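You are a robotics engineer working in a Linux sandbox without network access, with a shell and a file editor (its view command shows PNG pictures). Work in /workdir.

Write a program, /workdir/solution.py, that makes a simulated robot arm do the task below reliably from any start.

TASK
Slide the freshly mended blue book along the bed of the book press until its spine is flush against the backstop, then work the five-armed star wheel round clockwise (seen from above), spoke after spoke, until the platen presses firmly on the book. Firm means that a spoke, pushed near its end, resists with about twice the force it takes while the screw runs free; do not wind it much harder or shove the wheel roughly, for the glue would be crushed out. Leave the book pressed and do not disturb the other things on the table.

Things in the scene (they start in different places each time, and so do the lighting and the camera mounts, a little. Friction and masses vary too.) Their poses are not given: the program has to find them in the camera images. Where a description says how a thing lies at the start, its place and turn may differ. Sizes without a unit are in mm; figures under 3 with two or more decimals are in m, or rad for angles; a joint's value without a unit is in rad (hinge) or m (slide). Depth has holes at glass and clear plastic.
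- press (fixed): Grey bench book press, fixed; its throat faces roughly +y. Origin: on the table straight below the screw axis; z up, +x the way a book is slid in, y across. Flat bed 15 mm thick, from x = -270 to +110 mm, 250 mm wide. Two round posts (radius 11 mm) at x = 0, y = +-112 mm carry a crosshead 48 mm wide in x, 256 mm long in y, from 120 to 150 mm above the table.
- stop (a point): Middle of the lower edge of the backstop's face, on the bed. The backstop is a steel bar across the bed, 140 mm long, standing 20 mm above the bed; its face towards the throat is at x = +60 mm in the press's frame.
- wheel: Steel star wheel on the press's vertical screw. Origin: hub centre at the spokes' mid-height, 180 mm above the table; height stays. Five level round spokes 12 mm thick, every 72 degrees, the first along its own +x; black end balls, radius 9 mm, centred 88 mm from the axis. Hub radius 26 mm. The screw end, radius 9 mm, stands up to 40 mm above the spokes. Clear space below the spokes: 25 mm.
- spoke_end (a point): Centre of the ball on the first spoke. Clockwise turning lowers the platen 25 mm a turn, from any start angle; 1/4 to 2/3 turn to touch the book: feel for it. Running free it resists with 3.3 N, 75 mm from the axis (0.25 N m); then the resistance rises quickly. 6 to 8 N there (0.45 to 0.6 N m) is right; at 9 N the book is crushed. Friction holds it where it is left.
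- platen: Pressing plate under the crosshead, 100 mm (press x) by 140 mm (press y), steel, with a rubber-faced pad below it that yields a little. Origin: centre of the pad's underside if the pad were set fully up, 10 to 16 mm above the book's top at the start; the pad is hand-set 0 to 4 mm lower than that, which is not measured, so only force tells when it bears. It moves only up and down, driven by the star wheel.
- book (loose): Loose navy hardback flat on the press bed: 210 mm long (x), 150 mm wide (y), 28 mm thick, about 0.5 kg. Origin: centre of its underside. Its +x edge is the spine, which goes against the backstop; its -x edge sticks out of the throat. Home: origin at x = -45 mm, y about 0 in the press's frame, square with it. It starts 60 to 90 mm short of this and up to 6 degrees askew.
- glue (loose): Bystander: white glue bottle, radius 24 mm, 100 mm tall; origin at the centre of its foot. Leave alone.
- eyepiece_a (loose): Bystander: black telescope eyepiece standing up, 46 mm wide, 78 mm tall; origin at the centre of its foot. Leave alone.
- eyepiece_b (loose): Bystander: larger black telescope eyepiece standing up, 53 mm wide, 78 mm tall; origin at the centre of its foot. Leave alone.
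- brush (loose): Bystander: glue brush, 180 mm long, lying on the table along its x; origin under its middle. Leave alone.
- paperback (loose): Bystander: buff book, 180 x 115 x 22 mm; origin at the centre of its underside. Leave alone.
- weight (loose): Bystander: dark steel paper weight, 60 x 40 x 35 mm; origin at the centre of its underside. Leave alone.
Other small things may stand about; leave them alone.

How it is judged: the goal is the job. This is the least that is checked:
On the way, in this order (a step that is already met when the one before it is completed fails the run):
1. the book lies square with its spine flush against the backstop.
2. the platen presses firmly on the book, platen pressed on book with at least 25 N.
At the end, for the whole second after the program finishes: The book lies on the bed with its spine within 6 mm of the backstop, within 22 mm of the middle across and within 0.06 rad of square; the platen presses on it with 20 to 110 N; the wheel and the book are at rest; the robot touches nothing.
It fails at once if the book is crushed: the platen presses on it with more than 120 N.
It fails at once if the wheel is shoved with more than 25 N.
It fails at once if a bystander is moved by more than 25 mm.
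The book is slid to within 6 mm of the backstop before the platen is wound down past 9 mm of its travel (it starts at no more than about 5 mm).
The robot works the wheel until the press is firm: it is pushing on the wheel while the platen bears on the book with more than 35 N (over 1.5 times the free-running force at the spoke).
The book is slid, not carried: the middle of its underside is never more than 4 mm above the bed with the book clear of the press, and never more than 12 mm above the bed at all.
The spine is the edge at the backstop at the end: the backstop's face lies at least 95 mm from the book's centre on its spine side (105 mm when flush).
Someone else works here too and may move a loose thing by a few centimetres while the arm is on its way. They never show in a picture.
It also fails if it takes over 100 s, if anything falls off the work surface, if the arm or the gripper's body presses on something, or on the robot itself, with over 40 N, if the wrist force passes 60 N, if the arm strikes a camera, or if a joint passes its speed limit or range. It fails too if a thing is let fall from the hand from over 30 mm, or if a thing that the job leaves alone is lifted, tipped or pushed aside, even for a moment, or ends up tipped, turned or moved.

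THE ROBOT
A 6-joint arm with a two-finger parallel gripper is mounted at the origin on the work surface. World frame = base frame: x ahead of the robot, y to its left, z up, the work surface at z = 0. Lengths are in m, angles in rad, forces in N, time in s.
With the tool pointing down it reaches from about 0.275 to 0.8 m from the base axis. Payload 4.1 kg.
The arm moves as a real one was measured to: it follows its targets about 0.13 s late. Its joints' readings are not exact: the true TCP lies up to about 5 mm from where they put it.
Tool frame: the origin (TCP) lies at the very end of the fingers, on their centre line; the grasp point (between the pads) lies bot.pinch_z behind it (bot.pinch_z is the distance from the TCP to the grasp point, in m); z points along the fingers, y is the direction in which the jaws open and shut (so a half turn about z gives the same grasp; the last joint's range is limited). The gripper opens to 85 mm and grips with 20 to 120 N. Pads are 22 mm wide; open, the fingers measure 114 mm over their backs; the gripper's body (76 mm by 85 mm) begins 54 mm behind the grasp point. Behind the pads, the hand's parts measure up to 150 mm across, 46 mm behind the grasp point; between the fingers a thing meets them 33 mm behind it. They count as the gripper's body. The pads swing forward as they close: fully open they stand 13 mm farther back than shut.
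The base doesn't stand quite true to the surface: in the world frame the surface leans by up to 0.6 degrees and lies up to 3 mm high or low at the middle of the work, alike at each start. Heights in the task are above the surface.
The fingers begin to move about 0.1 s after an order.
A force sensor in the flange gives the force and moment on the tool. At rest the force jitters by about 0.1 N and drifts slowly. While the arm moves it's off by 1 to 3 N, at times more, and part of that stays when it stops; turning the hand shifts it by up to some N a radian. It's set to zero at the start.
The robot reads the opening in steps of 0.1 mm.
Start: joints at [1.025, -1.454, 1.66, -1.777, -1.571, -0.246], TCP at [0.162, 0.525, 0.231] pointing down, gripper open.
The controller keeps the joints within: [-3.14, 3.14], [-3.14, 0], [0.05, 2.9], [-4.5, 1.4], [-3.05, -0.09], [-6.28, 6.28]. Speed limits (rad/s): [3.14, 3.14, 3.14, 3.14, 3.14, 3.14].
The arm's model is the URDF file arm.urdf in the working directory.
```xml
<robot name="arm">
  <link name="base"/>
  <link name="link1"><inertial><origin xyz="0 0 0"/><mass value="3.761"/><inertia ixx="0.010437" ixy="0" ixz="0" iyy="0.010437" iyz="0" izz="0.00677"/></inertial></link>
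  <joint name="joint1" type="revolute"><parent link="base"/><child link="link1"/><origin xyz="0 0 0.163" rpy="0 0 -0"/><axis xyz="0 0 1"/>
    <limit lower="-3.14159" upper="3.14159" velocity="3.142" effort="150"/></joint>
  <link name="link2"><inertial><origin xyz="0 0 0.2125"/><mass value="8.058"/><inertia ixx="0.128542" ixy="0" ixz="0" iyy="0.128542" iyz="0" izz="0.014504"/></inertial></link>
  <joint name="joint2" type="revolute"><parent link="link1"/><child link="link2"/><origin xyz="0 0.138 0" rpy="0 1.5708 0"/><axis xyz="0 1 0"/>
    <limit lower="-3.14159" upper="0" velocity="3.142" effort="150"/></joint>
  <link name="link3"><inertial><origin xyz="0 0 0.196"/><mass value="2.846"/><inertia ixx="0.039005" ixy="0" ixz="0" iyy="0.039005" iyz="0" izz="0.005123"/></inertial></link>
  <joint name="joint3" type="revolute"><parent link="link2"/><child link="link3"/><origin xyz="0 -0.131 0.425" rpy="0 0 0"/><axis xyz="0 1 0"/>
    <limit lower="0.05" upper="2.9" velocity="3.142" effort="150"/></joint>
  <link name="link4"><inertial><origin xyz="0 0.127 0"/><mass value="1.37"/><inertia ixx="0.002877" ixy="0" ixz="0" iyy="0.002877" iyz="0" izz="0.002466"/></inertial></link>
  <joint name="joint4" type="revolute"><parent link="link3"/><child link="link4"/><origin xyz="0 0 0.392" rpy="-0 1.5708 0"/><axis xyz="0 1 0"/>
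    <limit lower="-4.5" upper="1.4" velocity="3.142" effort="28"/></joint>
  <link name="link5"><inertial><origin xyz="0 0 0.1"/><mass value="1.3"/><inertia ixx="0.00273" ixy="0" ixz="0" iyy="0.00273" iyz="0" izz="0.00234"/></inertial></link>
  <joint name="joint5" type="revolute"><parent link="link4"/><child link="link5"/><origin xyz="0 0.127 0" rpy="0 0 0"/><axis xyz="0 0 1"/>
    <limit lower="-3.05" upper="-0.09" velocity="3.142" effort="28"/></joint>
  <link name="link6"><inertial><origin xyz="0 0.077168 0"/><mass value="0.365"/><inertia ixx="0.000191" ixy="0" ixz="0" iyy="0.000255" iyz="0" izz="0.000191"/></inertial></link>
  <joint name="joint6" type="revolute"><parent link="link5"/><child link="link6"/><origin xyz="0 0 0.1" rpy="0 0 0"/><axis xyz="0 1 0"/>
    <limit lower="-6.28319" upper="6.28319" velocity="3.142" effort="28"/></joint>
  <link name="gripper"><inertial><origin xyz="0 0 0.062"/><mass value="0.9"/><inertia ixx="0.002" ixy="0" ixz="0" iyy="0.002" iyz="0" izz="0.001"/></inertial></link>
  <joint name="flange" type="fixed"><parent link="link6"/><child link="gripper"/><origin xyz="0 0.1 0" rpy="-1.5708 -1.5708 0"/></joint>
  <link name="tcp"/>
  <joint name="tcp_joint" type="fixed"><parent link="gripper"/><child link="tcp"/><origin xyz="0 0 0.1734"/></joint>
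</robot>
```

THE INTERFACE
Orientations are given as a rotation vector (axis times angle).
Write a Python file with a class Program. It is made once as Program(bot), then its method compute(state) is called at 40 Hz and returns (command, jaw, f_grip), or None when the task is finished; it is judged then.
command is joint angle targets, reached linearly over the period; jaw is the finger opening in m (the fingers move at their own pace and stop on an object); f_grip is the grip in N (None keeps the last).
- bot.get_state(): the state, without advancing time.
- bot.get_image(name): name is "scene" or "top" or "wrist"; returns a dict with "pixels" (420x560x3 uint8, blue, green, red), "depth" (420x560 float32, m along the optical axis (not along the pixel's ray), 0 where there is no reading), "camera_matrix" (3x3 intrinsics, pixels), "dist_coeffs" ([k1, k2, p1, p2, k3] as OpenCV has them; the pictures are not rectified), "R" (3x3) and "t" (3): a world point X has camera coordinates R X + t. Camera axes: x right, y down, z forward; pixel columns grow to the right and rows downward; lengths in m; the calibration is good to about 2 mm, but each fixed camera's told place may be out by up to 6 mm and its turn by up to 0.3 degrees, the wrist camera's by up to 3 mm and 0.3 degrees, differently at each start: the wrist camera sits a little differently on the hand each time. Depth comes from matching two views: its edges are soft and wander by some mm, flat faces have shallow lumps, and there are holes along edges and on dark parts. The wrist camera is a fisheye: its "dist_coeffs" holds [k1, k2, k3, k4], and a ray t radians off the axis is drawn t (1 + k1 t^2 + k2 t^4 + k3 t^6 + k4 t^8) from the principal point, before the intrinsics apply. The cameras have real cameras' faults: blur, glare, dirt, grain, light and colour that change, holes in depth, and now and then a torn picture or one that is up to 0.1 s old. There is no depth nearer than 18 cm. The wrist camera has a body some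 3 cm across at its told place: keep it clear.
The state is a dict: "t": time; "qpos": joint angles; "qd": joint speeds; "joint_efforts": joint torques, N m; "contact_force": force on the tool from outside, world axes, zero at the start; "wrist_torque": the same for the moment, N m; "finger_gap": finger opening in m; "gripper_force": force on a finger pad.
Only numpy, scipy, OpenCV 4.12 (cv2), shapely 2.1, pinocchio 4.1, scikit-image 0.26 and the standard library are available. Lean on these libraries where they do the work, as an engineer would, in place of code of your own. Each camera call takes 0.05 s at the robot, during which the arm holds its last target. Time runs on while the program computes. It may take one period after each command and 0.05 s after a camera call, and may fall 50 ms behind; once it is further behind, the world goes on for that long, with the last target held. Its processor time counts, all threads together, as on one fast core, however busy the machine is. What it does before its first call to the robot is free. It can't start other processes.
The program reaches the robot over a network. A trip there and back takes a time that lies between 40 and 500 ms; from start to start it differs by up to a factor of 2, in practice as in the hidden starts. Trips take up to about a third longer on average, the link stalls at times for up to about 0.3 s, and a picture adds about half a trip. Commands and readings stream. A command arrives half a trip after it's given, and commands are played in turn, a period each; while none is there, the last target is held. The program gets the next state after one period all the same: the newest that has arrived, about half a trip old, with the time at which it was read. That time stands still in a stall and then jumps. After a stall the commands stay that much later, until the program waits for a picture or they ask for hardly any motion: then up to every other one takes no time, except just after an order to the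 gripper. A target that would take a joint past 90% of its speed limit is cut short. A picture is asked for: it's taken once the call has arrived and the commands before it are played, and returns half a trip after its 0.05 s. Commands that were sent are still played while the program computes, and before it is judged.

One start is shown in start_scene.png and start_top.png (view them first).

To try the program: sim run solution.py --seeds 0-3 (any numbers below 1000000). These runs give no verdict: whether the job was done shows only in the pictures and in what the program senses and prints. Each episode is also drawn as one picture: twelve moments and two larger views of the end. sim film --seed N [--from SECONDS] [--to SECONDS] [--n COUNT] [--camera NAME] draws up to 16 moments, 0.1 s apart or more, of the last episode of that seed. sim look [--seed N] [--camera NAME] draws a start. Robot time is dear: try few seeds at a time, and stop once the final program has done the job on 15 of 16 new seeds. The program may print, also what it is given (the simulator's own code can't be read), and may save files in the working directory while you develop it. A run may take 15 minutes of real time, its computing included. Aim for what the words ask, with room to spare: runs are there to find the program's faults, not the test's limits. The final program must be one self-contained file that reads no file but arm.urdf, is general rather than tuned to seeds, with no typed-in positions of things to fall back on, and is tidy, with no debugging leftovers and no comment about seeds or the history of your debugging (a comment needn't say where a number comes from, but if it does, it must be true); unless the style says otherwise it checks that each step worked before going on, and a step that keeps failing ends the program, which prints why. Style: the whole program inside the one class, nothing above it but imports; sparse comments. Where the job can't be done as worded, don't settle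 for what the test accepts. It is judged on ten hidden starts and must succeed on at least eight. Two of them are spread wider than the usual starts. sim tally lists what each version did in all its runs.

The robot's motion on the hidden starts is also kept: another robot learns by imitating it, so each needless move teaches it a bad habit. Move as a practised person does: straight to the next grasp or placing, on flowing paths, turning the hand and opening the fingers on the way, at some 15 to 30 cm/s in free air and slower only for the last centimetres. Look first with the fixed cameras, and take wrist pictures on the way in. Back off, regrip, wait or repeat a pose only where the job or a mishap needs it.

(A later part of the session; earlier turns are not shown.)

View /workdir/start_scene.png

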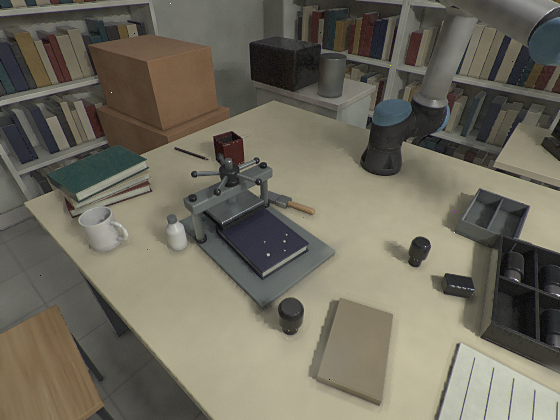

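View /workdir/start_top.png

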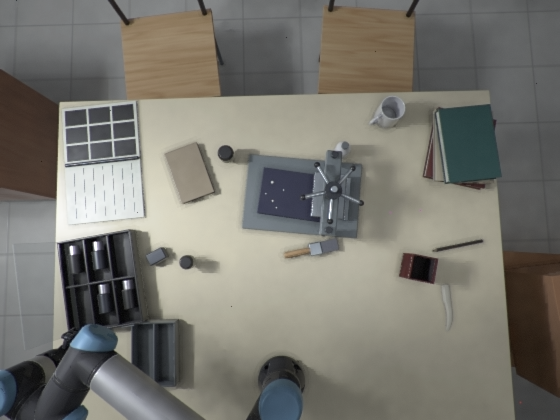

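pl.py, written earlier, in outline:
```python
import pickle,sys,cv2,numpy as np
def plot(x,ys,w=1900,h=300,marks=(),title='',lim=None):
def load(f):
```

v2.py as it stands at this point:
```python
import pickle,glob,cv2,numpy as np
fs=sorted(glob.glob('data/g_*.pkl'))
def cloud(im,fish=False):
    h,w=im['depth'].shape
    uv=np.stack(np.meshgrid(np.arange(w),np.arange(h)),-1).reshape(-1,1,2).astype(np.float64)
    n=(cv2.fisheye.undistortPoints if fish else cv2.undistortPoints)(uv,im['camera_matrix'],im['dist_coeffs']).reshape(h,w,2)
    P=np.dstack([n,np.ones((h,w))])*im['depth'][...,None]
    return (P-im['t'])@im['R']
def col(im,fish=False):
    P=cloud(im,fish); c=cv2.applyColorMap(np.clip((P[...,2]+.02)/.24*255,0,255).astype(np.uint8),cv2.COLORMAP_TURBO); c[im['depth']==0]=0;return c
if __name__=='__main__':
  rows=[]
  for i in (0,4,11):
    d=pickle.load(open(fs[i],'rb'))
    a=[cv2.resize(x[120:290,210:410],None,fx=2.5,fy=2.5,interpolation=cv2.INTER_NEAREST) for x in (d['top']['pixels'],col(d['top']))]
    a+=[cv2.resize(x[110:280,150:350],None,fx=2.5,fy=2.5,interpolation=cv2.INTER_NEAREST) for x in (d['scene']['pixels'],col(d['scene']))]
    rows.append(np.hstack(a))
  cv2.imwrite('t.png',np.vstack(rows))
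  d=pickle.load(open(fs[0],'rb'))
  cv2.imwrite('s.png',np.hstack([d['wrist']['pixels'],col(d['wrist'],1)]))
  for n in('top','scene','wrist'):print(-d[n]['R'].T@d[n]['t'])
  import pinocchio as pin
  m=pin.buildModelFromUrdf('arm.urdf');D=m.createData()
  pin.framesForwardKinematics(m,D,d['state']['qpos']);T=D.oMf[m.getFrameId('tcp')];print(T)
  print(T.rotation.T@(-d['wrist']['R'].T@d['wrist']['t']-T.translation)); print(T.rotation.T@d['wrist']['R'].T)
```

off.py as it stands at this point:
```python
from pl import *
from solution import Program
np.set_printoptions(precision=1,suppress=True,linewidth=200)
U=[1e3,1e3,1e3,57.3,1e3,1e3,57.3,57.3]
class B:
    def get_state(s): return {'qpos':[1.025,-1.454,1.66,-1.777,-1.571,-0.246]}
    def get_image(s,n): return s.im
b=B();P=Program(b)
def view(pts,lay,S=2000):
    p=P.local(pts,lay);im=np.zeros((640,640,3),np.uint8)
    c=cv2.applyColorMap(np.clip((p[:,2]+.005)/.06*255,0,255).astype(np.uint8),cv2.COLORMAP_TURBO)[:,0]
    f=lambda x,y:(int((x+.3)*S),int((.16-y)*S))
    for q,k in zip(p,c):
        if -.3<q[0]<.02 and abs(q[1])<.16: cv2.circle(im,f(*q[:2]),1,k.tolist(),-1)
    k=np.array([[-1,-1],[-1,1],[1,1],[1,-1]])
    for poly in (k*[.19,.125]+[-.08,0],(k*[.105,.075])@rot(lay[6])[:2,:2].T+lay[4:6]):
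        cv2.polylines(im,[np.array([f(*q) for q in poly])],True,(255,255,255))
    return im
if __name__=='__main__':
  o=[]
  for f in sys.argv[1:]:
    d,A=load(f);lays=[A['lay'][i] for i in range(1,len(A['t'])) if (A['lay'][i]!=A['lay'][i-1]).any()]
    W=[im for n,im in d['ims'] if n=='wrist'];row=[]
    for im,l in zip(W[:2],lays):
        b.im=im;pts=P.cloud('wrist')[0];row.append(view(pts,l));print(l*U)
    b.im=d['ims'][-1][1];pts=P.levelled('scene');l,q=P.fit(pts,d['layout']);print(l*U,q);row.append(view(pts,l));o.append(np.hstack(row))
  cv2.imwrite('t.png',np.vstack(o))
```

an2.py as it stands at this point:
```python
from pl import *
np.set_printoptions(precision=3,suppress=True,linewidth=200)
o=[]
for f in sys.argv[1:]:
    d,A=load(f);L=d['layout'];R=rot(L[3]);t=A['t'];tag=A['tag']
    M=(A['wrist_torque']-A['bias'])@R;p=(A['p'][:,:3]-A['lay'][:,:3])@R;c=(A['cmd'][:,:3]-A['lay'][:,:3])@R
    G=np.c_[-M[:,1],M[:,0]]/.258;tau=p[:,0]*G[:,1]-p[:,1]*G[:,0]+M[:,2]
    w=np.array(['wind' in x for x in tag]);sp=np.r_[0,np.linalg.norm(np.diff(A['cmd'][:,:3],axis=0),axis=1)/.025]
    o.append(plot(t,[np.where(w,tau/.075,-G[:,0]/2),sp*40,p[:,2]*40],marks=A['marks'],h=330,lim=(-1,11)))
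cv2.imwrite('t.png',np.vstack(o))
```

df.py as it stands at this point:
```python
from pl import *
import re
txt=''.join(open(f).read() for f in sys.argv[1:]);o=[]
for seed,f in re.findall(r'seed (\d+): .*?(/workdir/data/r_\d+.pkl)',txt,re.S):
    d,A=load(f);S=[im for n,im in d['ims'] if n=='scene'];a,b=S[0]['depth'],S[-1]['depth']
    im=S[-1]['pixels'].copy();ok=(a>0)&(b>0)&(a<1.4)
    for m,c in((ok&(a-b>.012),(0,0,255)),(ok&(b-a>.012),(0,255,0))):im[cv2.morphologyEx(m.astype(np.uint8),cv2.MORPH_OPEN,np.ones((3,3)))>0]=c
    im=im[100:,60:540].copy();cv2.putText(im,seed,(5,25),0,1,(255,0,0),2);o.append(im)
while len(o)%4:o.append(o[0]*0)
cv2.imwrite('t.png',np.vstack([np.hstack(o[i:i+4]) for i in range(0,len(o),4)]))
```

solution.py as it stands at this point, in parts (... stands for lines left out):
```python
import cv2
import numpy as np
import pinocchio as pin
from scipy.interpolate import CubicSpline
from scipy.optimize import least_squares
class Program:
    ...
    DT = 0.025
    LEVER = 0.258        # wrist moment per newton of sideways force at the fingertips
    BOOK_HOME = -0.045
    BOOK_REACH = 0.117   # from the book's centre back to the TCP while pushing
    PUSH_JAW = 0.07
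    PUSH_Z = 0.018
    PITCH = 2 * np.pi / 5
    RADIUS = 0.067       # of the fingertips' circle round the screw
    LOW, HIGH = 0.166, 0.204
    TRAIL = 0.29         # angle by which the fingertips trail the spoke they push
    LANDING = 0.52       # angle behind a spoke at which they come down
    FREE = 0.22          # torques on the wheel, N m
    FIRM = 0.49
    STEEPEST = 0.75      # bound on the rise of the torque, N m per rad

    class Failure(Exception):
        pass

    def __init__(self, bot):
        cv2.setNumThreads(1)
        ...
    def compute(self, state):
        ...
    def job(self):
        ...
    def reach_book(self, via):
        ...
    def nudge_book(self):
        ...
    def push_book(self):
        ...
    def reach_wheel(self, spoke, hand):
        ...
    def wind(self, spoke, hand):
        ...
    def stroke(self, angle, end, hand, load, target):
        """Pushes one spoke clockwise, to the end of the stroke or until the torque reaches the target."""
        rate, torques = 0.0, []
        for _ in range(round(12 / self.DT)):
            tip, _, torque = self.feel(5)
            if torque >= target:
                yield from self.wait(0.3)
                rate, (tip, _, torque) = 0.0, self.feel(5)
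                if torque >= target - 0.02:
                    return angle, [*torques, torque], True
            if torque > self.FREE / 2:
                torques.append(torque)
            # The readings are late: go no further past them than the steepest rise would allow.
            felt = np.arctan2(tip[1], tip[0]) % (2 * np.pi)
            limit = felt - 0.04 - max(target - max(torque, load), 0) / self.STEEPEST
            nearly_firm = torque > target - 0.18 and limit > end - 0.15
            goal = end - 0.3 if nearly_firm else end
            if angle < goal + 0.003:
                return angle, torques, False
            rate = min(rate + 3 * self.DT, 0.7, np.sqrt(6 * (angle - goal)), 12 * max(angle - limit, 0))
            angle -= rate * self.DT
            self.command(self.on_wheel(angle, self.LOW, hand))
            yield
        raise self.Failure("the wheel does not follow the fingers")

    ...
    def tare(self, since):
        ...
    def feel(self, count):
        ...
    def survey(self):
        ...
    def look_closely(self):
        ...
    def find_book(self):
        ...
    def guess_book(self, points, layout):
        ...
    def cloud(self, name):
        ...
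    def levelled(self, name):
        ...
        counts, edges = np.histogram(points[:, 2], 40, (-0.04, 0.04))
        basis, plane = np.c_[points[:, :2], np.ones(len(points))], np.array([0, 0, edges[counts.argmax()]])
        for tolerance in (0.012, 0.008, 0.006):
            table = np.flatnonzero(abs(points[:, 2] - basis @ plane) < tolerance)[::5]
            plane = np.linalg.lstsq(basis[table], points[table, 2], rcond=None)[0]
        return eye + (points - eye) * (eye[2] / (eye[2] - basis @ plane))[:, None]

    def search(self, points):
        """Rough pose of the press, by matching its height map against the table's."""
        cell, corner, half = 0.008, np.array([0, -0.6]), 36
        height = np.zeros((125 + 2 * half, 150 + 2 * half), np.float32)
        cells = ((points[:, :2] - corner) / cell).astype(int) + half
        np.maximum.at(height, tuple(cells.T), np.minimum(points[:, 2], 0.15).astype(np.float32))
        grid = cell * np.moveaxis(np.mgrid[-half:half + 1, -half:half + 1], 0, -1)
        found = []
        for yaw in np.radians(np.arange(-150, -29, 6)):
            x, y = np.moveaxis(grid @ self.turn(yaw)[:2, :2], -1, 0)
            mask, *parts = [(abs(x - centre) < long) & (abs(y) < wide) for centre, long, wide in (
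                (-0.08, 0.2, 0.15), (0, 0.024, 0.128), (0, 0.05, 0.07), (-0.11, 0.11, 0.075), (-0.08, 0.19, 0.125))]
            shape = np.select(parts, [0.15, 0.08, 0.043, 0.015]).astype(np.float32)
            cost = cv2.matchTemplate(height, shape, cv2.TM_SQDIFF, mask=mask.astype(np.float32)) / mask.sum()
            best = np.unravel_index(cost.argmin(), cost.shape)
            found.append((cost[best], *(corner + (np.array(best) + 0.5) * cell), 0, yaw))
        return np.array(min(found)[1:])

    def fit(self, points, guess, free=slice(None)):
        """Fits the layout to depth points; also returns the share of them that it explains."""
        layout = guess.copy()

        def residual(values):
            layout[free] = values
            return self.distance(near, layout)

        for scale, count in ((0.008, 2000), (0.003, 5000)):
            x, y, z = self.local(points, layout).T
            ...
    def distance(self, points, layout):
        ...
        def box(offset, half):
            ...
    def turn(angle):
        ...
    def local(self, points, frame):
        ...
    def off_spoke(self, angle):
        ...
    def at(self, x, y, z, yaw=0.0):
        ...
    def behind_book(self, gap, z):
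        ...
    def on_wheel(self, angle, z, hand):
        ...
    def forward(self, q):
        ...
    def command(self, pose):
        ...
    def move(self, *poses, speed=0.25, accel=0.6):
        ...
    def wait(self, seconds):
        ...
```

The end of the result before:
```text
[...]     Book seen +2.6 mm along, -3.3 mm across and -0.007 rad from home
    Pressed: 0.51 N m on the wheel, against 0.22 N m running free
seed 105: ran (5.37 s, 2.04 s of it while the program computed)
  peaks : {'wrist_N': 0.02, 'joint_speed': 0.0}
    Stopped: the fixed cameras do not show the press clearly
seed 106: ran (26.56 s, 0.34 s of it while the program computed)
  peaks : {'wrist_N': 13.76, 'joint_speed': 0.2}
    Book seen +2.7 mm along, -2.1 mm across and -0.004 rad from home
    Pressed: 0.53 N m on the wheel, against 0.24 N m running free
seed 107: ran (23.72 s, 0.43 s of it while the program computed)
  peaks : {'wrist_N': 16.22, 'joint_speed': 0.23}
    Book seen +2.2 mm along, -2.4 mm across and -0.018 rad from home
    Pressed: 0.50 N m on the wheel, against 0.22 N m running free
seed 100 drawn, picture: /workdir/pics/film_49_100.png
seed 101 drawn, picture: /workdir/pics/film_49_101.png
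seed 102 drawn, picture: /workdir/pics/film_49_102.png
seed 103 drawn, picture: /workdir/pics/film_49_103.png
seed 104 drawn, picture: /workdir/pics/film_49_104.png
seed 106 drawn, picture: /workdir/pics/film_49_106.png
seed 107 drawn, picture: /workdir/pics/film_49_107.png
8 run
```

```bash
cd /workdir; sed -i "s/hasattr(s,'layout')/s.layout is not None/; s/bias=getattr(s,'bias',np.zeros(3))/bias=np.zeros(3) if s.bias is None else s.bias/" wrap.txt; cat solution.py wrap.txt > dev.py; sim run dev.py --seeds 105 | tee log5.txt
python - <<'E'
from pl import *
from v2 import col
import re
d=pickle.load(open(re.findall(r'/workdir/data/r_\d+.pkl',open('log5.txt').read())[0],'rb'))
cv2.imwrite('t.png',cv2.resize(np.vstack([np.hstack([im['pixels'],col(im)]) for n,im in d['ims'][:2]]),None,fx=1.6,fy=1.6))
E
```

View /workdir/t.png

```text
seed 105: ran (5.38 s, 1.79 s of it while the program computed)
  peaks (forces smoothed over 0.04 s; joint_speed as a share of its limit): {'wrist_N': 0.02, 'joint_speed': 0.0}
  printed:
    fit [ 731.5 -518.   -14.5  -89.9  432.9  755.  -108.8    0. ] 0.665
    fit [ 727.3 -522.8  -14.4  -99.4  827.2   56.    12.1  -13.1] 0.631
    fit [ 741.2 -518.1  -14.5  -89.3  496.4  407.7 -409.4    0. ] 0.641
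    fit [ 725.  -522.5  -14.5  -99.7  797.   196.7  100.    -5.5] 0.634
    fit [ 738.3 -519.3  -14.6  -87.6  539.9  461.7 -345.1    0. ] 0.65
    fit [ 728.  -522.2  -14.4  -99.7  812.8  147.    64.8  -17.3] 0.622
    fit [ 736.5 -517.1  -14.4  -89.1  603.2  269.8 -379.7    0. ] 0.667
    fit [ 738.1 -535.1  -14.4  -94.7  761.6  282.1  144.1   16.9] 0.607
    Stopped: the fixed cameras do not show the press clearly
    /workdir/data/r_1799216081520.pkl
1 run
```

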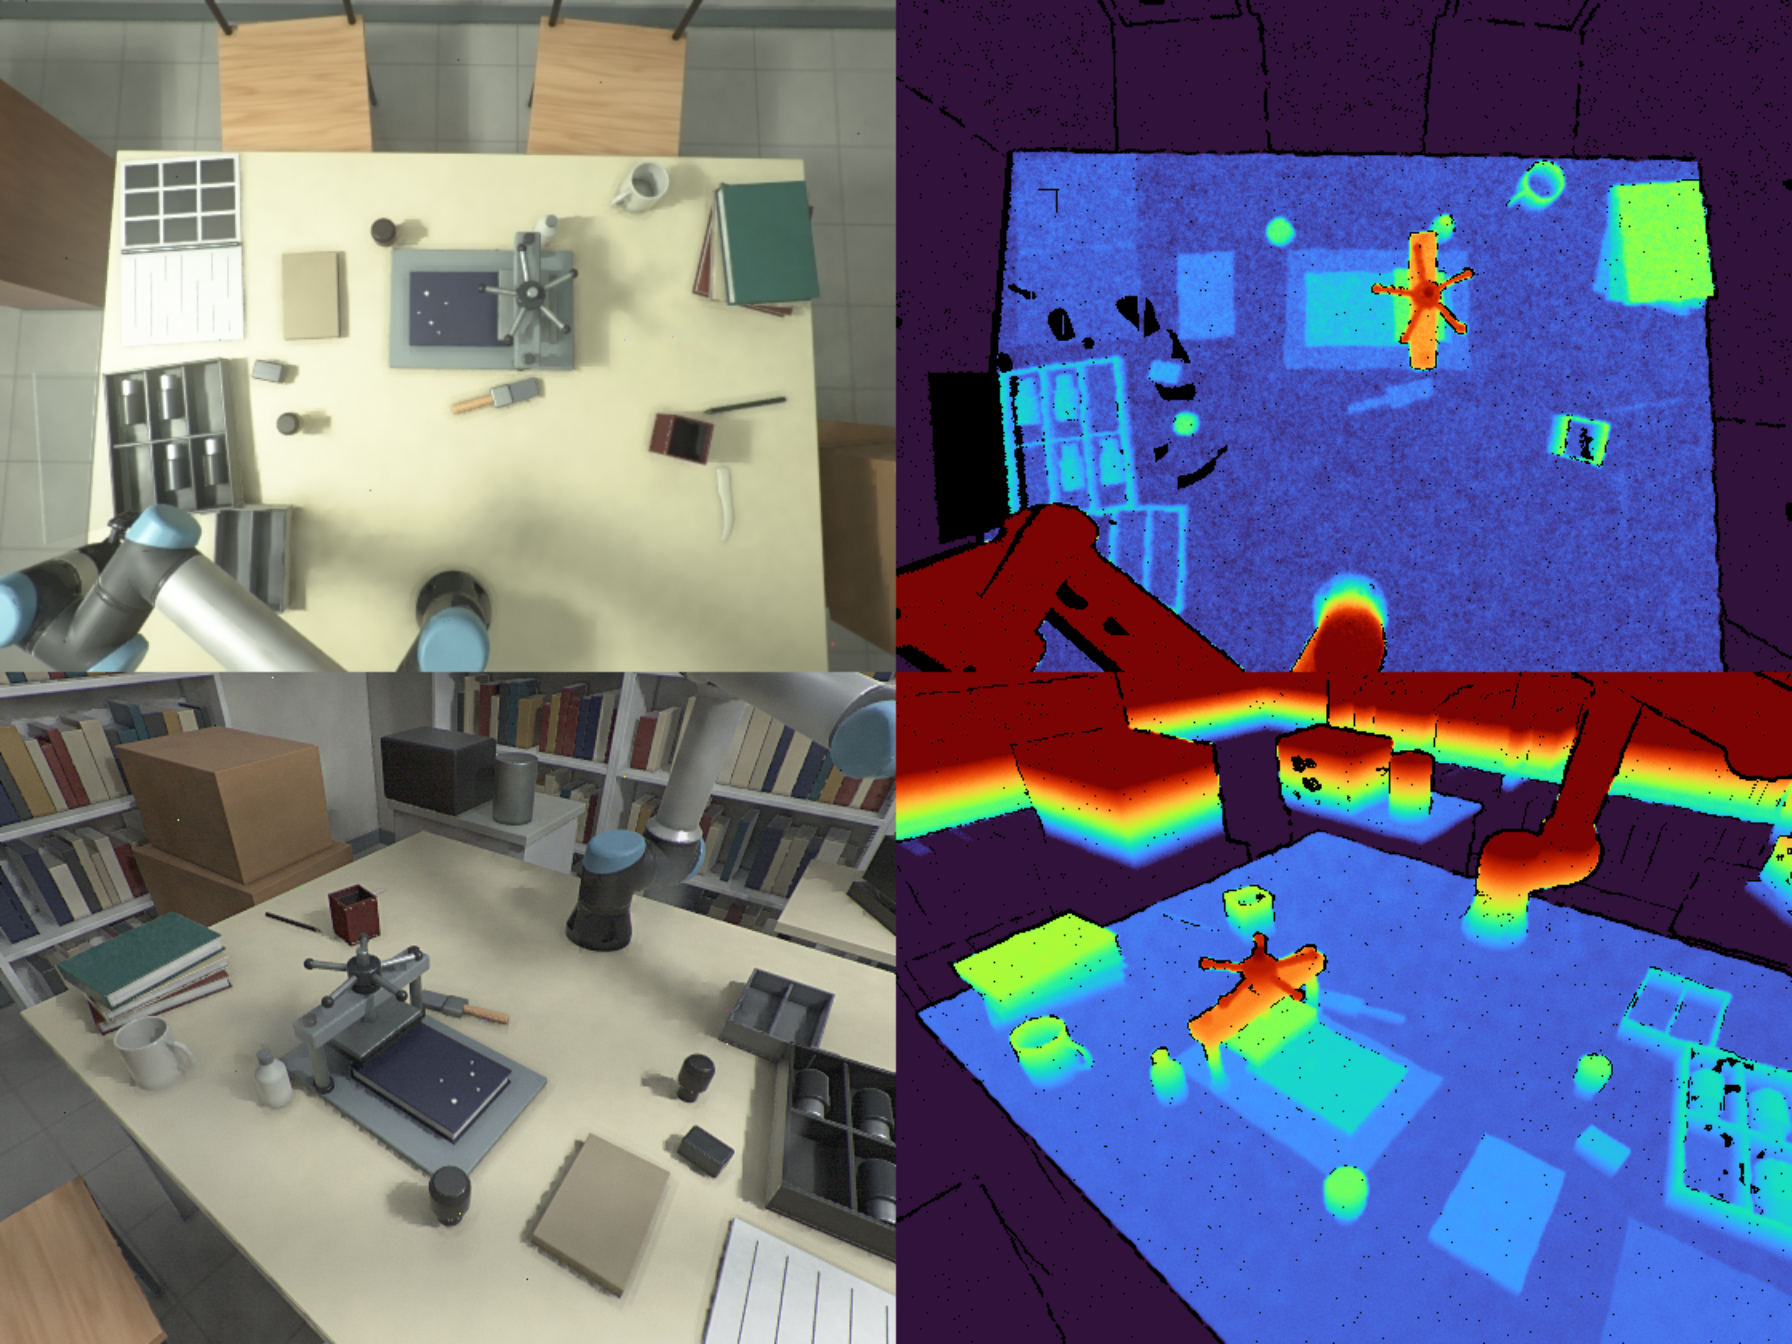

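```bash
cd /workdir; python - <<'E'
s=open('solution.py').read()
a=s.index("    def search(");b=s.index("    def fit(")
s=s[:a]+'''    def search(self, points):
        """Rough pose of the press: where hub, crosshead, book and bed all stand at their heights."""
        cell, corner, half = 0.008, np.array([0, -0.6]), 36
        height = np.zeros((125 + 2 * half, 150 + 2 * half))
        cells = ((points[:, :2] - corner) / cell).astype(int) + half
        np.maximum.at(height, tuple(cells.T), points[:, 2])
        bands = [((height > low) & (height < high)).astype(np.float32)
                 for low, high in ((0.17, 0.24), (0.14, 0.2), (0.035, 0.055), (0.01, 0.026))]
        grid = cell * np.moveaxis(np.mgrid[-half:half + 1, -half:half + 1], 0, -1)
        found = []
        for yaw in np.radians(np.arange(-150, -29, 5)):
            x, y = np.moveaxis(grid @ self.turn(yaw)[:2, :2], -1, 0)
            parts = [np.hypot(x, y) < 0.028,
                     (abs(x) < 0.026) & (abs(y) < 0.13),
                     (abs(x + 0.135) < 0.075) & (abs(y) < 0.075),
                     (abs(x + 0.15) < 0.12) & (abs(y) < 0.125) & ((abs(y) > 0.085) | (x < -0.24))]
            score = sum(cv2.matchTemplate(band, (part / part.sum()).astype(np.float32), cv2.TM_CCORR)
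                        for band, part in zip(bands, parts))
            best = np.unravel_index(score.argmax(), score.shape)
            found.append((score[best], *(corner + (np.array(best) + 0.5) * cell), 0, yaw))
        return np.array(max(found)[1:])

'''+s[b:]
open('solution.py','w').write(s)
E
cat > off3.py <<'E'
from off import *
import glob,time,solution,inspect,textwrap
src=textwrap.dedent(inspect.getsource(Program.search)).replace("found.append((score[best],","s2=score.copy();s2[max(best[0]-12,0):best[0]+12,max(best[1]-12,0):best[1]+12]=0;self.sec=max(self.sec,s2.max());found.append((score[best],").replace("return np.array","self.best=max(found)[0];self.rough=np.array(max(found)[1:]);return np.array")
exec(src,solution.__dict__);Program.search=solution.search
seen=set()
for f in sorted(glob.glob('data/*.pkl')):
    d=pickle.load(open(f,'rb'));I={n:im for n,im in d['ims'][:2]} if 'ims' in d else d
    key=I['top']['t'].tobytes()
    if key in seen:continue
    seen.add(key);b.get_image=lambda n:I[n];P.sec=0;t=time.time()
    try:P.survey();print(round(P.best,2),round(P.sec,2),(P.rough-P.layout[:4])*U[:4],P.layout*U,round(time.time()-t,2))
    except Exception as e:print(f,e)
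E
python off3.py
```

```text
3.64 2.06 [-0.   6.5 -0.1  0.7] [ 484.  -122.5    0.1  -90.7 -106.3    2.1    1.2  -23.3] 0.57
3.76 1.8 [1.1 1.8 0.1 0.6] [ 634.9 -157.8   -0.1  -90.6 -112.6   -2.7    1.6   17.1] 0.44
3.73 1.92 [-4.   4.  -0.1 -2.1] [ 568.  -240.     0.1  -87.9 -129.7   -4.2   -3.1   19.2] 0.4
3.78 1.96 [ 2.9  1.7  0.2 -1.8] [ 529.1 -173.7   -0.2 -103.2 -113.8   -0.8   -5.4  -19.5] 0.45
3.74 1.86 [-0.   7.5  0.1  1.2] [ 556.  -195.5   -0.1  -76.2 -122.5   -4.8   -0.9   32.7] 0.37
3.81 1.73 [-3.3  3.3 -0.3 -0.9] [ 535.3 -223.3    0.3  -94.1 -103.1   -1.8   -1.8   23. ] 0.39
3.8 1.7 [2.  4.8 0.5 1.3] [ 546.   -40.8   -0.5  -81.3 -106.5   -4.9   -1.4   -7.3] 0.41
3.76 1.74 [-1.8  7.9  0.3 -0.4] [ 629.8  -91.9   -0.3  -94.6 -133.     1.    -2.7    9.4] 0.41
3.73 1.73 [-7.6  4.7  0.2 -3. ] [ 659.6 -160.7   -0.2  -97.  -131.8   -3.7   -4.9   -3.7] 0.43
3.76 1.73 [ 5.3  2.7 -0.1  1.6] [ 486.7 -270.7    0.1  -81.6 -109.9    2.3    4.8   -1.8] 0.39
3.78 1.86 [ 3.6  3.6 -0.2  1.5] [ 512.4 -279.6    0.2 -101.5 -116.2   -7.7    3.9  -29.5] 0.39
3.76 1.83 [ 5.8 -1.   0.1  0. ] [ 462.2 -195.    -0.1 -105.  -127.7    2.5   -3.9    4.8] 0.39
3.82 1.71 [1.2 6.1 0.1 0.6] [ 610.8 -210.1   -0.1 -100.6 -121.1   -6.3   -4.1    8.1] 0.38
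3.67 1.81 [ 4.5  3.1 -0.  -1.9] [ 647.5 -151.1    0.   -98.1 -130.4    1.7   -5.5    7.4] 0.42
3.8 1.77 [-0.2  9.6  0.  -1.2] [ 484.2 -285.6   -0.   -78.8 -102.8    2.4   -0.8   -4.2] 0.37
3.76 1.75 [-3.3  3.1  0.1 -0.3] [ 519.3 -183.1   -0.1 -104.7 -114.2   -6.8   -1.9  -33.3] 0.36
3.74 1.76 [-2.6 -0.3  0.1 -1.3] [ 550.6 -107.7   -0.1  -78.7 -113.9   -2.7    2.6  -33.2] 0.39
3.83 1.94 [-3.3  5.7 -0.3 -0.6] [ 591.3 -249.7    0.3  -94.5 -125.6   -4.1    1.2   18.8] 0.37
3.64 1.95 [-0.8  6.9 -0.  -0.3] [ 596.8  -98.9    0.   -89.7 -120.8   -8.2    5.8   22.9] 0.44
3.7 1.89 [ 2.   6.6  0.2 -0.9] [ 602.  -106.6   -0.2 -104.1 -122.8    0.2    0.5  -21.9] 0.46
3.7 1.65 [-1.3 -0.3  0.4 -0.5] [ 653.3 -123.7   -0.4  -79.5 -127.7   -6.9   -4.2   -1.4] 0.33
3.61 2.33 [-3.   5.5 -0.2  0.2] [ 607.  -129.5    0.2  -90.2 -122.4   -6.9    0.8   28.7] 0.56
```

```bash
cd /workdir; cat solution.py wrap.txt > dev.py; sim run dev.py --seeds 100,103,105 > log6.txt; grep -e Pressed -e Stopped -e seed log6.txt; python st.py log6.txt;python an2.py $(grep -o '/workdir/data/r_.*pkl' log6.txt)
```

View /workdir/t.png

```text
seed 100: ran (22.27 s, 0.43 s of it while the program computed)
    Pressed: 0.56 N m on the wheel, against 0.24 N m running free
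seed 103: ran (23.08 s, 0.45 s of it while the program computed)
    Pressed: 0.51 N m on the wheel, against 0.22 N m running free
seed 105: ran (24.29 s, 0.49 s of it while the program computed)
    Pressed: 0.53 N m on the wheel, against 0.24 N m running free
seed 100 drawn, picture: /workdir/pics/film_53_100.png
seed 103 drawn, picture: /workdir/pics/film_53_103.png
seed 105 drawn, picture: /workdir/pics/film_53_105.png
100 T 20.8 touch -3.1 stop -1.6 strokes 3 slope 0.79 final N 7.46 (by force sensor 7.72) peakwheel 11.8 air 1.3 endang 47 book moved [ 0.25  3.91 -0.07]
103 T 21.6 touch -3.2 stop -1.5 strokes 3 slope 0.58 final N 6.73 (by force sensor 7.01) peakwheel 10.8 air 0.5 endang 50 book moved [-0.94  1.94 -0.09]
105 T 22.4 touch -0.0 stop 1.1 strokes 3 slope 0.55 final N 7.05 (by force sensor 6.90) peakwheel 10.9 air 1.4 endang 57 book moved [1.11 5.08 0.96]
```

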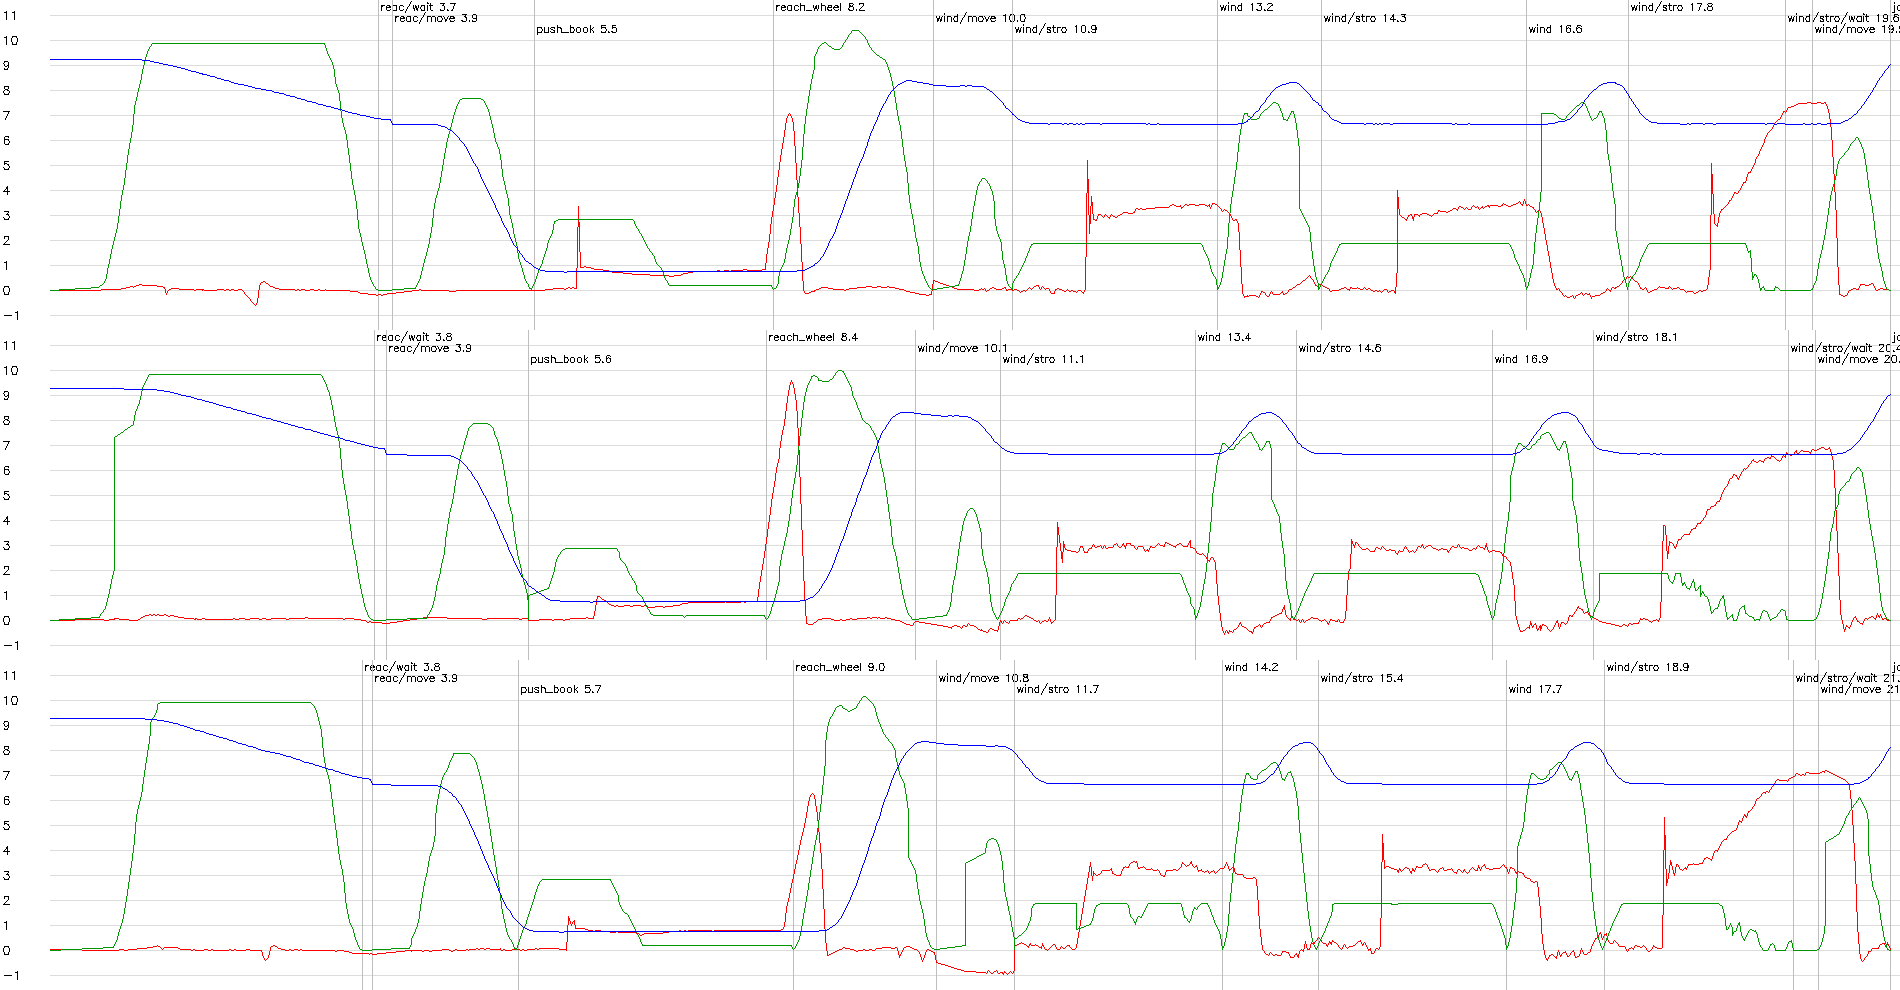

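```bash
cd /workdir; python - <<'E'
s=open('solution.py').read()
s=s.replace("STEEPEST = 0.75      #","STEEPEST = 0.9       #").replace("felt - 0.04 -","felt - 0.035 -")
s=s.replace("rate, torques = 0.0, []","rate, goal, torques = 0.0, end, []")
s=s.replace('''            nearly_firm = torque > target - 0.18 and limit > end - 0.15
            goal = end - 0.3 if nearly_firm else end
''','''            if torque > target - 0.18 and limit > end - 0.12:
                goal = end - 0.3  # nearly firm: finish on this spoke
''')
s=s.replace("rate + 3 * self.DT, 0.7,","rate + 3 * self.DT, 0.65,")
open('solution.py','w').write(s)
E
sim run solution.py --seeds 200-207 | sed 's/(forces.*limit)//' | grep -v -e printed -e drawn
```

```text
seed 200: ran (25.76 s, 0.33 s of it while the program computed)
  peaks : {'wrist_N': 12.74, 'joint_speed': 0.23}
    Book seen +2.2 mm along, -3.4 mm across and -0.006 rad from home
    Pressed: 0.52 N m on the wheel, against 0.23 N m running free
seed 201: ran (20.64 s, 0.36 s of it while the program computed)
  peaks : {'wrist_N': 17.58, 'joint_speed': 0.34}
    Book seen +2.2 mm along, -2.7 mm across and -0.004 rad from home
    Pressed: 0.50 N m on the wheel, against 0.22 N m running free
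seed 202: ran (23.21 s, 0.47 s of it while the program computed)
  peaks : {'wrist_N': 13.87, 'joint_speed': 0.23}
    Book seen +2.7 mm along, -1.4 mm across and -0.006 rad from home
    Pressed: 0.52 N m on the wheel, against 0.23 N m running free
seed 203: ran (24.3 s, 0.49 s of it while the program computed)
  peaks : {'wrist_N': 16.21, 'joint_speed': 0.21}
    Book seen +3.0 mm along, -1.4 mm across and -0.002 rad from home
    Pressed: 0.52 N m on the wheel, against 0.23 N m running free
seed 204: ran (21.13 s, 0.61 s of it while the program computed)
  peaks : {'wrist_N': 13.96, 'joint_speed': 0.29}
    Book seen +2.9 mm along, -2.3 mm across and -0.007 rad from home
    Pressed: 0.53 N m on the wheel, against 0.25 N m running free
seed 205: ran (23.43 s, 0.42 s of it while the program computed)
  peaks : {'wrist_N': 11.53, 'joint_speed': 0.18}
    Book seen +1.9 mm along, -4.3 mm across and -0.004 rad from home
    Pressed: 0.50 N m on the wheel, against 0.23 N m running free
seed 206: ran (24.5 s, 0.62 s of it while the program computed)
  peaks : {'wrist_N': 20.61, 'joint_speed': 0.23}
    Book seen +2.5 mm along, -2.6 mm across and -0.015 rad from home
    Pressed: 0.54 N m on the wheel, against 0.23 N m running free
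seed 207: ran (21.84 s, 0.26 s of it while the program computed)
  peaks : {'wrist_N': 17.41, 'joint_speed': 0.21}
    Book seen +2.6 mm along, -3.4 mm across and +0.003 rad from home
    Pressed: 0.53 N m on the wheel, against 0.24 N m running free
8 run
```

```bash
cd /workdir; sim run solution.py --seeds 208-215 | sed 's/(forces.*limit)//' | grep -v -e printed; sim film --seed 206 --from 4 --to 24 --n 16 --camera scene; sim tally | tail -8
```

```text
seed 208: ran (22.52 s, 0.4 s of it while the program computed)
  peaks : {'wrist_N': 12.62, 'joint_speed': 0.3}
    Book seen +3.1 mm along, -2.0 mm across and -0.002 rad from home
    Pressed: 0.52 N m on the wheel, against 0.24 N m running free
seed 209: ran (23.77 s, 0.34 s of it while the program computed)
  peaks : {'wrist_N': 20.1, 'joint_speed': 0.24}
    Book seen +2.2 mm along, -4.1 mm across and -0.014 rad from home
    Pressed: 0.57 N m on the wheel, against 0.26 N m running free
seed 210: ran (23.5 s, 0.35 s of it while the program computed)
  peaks : {'wrist_N': 14.74, 'joint_speed': 0.38}
    Book seen +1.7 mm along, -3.9 mm across and -0.006 rad from home
    Pressed: 0.54 N m on the wheel, against 0.24 N m running free
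seed 211: ran (25.75 s, 0.44 s of it while the program computed)
  peaks : {'wrist_N': 17.55, 'joint_speed': 0.23}
    Book seen +2.6 mm along, -4.4 mm across and -0.017 rad from home
    Pressed: 0.51 N m on the wheel, against 0.21 N m running free
seed 212: ran (23.27 s, 0.43 s of it while the program computed)
  peaks : {'wrist_N': 13.8, 'joint_speed': 0.25}
    Book seen +1.8 mm along, -3.3 mm across and +0.008 rad from home
    Pressed: 0.51 N m on the wheel, against 0.22 N m running free
seed 213: ran (26.19 s, 0.42 s of it while the program computed)
  peaks : {'wrist_N': 12.02, 'joint_speed': 0.2}
    Book seen +2.8 mm along, -4.1 mm across and -0.003 rad from home
    Pressed: 0.50 N m on the wheel, against 0.21 N m running free
seed 214: ran (23.4 s, 0.41 s of it while the program computed)
  peaks : {'wrist_N': 19.08, 'joint_speed': 0.24}
    Book seen +2.0 mm along, -3.1 mm across and -0.016 rad from home
    Pressed: 0.51 N m on the wheel, against 0.23 N m running free
seed 215: ran (25.02 s, 0.4 s of it while the program computed)
  peaks : {'wrist_N': 16.23, 'joint_speed': 0.19}
    Book seen +2.7 mm along, -3.4 mm across and -0.006 rad from home
    Pressed: 0.48 N m on the wheel, against 0.20 N m running free
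seed 208 drawn, picture: /workdir/pics/film_69_208.png
seed 209 drawn, picture: /workdir/pics/film_69_209.png
seed 210 drawn, picture: /workdir/pics/film_69_210.png
seed 211 drawn, picture: /workdir/pics/film_69_211.png
seed 212 drawn, picture: /workdir/pics/film_69_212.png
seed 213 drawn, picture: /workdir/pics/film_69_213.png
seed 214 drawn, picture: /workdir/pics/film_69_214.png
seed 215 drawn, picture: /workdir/pics/film_69_215.png
8 run
picture: /workdir/pics/part_0_206.png
version 4, dev.py: 8 runs, on seeds 6-13; peak wrist force 17 N, highest fall 0 mm, largest shift of a thing to be left alone 0 mm
version 5, dev.py: 8 runs, on seeds 7,14-20; peak wrist force 23 N, highest fall 0 mm, largest shift of a thing to be left alone 0 mm
version 6, shove.py: 4 runs, on seeds 2-3,5,7; peak wrist force 63 N, highest fall 0 mm, largest shift of a thing to be left alone 0 mm
version 7, shove.py: 3 runs, on seeds 2-3,5; peak wrist force 18 N, highest fall 0 mm, largest shift of a thing to be left alone 0 mm
version 8, solution.py: 8 runs, on seeds 100-107; peak wrist force 23 N, highest fall 0 mm, largest shift of a thing to be left alone 0 mm
version 9, dev.py: 1 runs, on seeds 105; peak wrist force 0 N, highest fall 0 mm, largest shift of a thing to be left alone 0 mm
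version 10, dev.py: 3 runs, on seeds 100,103,105; peak wrist force 23 N, highest fall 0 mm, largest shift of a thing to be left alone 0 mm
version 11, solution.py as it stands: 16 runs, on seeds 200-215; peak wrist force 21 N, highest fall 0 mm, largest shift of a thing to be left alone 0 mm
```

View /workdir/pics/film_69_209.png

```bash
cd /workdir; rm -rf data __pycache__ an*.py off*.py p1.py pl.py v.py v2.py st.py df.py exp.py dev.py shove.* wrap.txt grab.py log*.txt t.png s.png; ls; awk 'length>120' solution.py; grep -n -i -e seed -e debug solution.py
```

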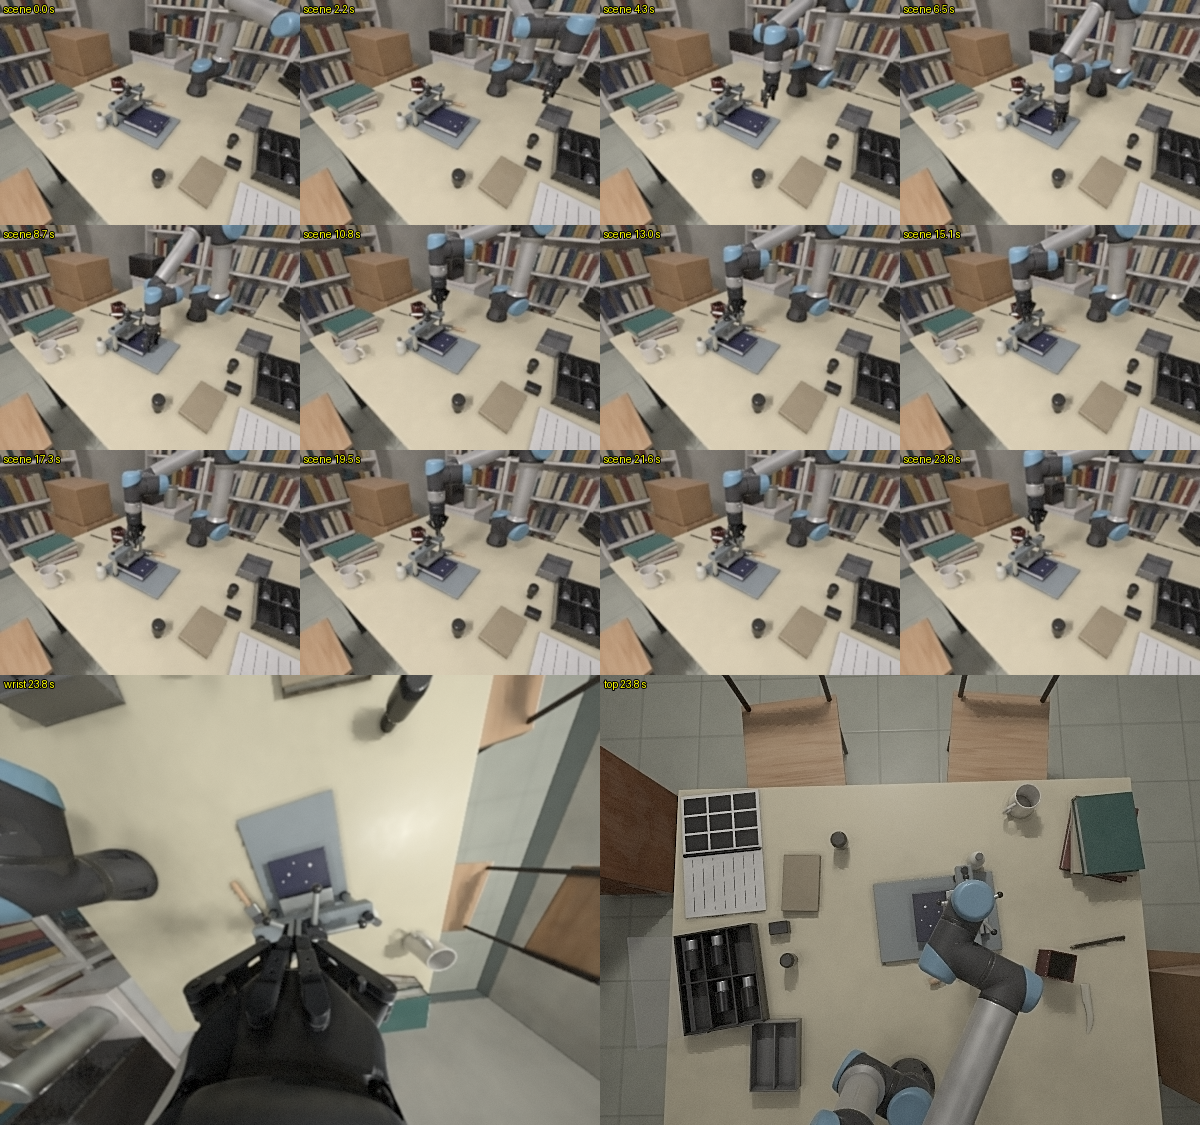

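```text
arm.urdf
pics
solution.py
start_scene.png
start_top.png
```

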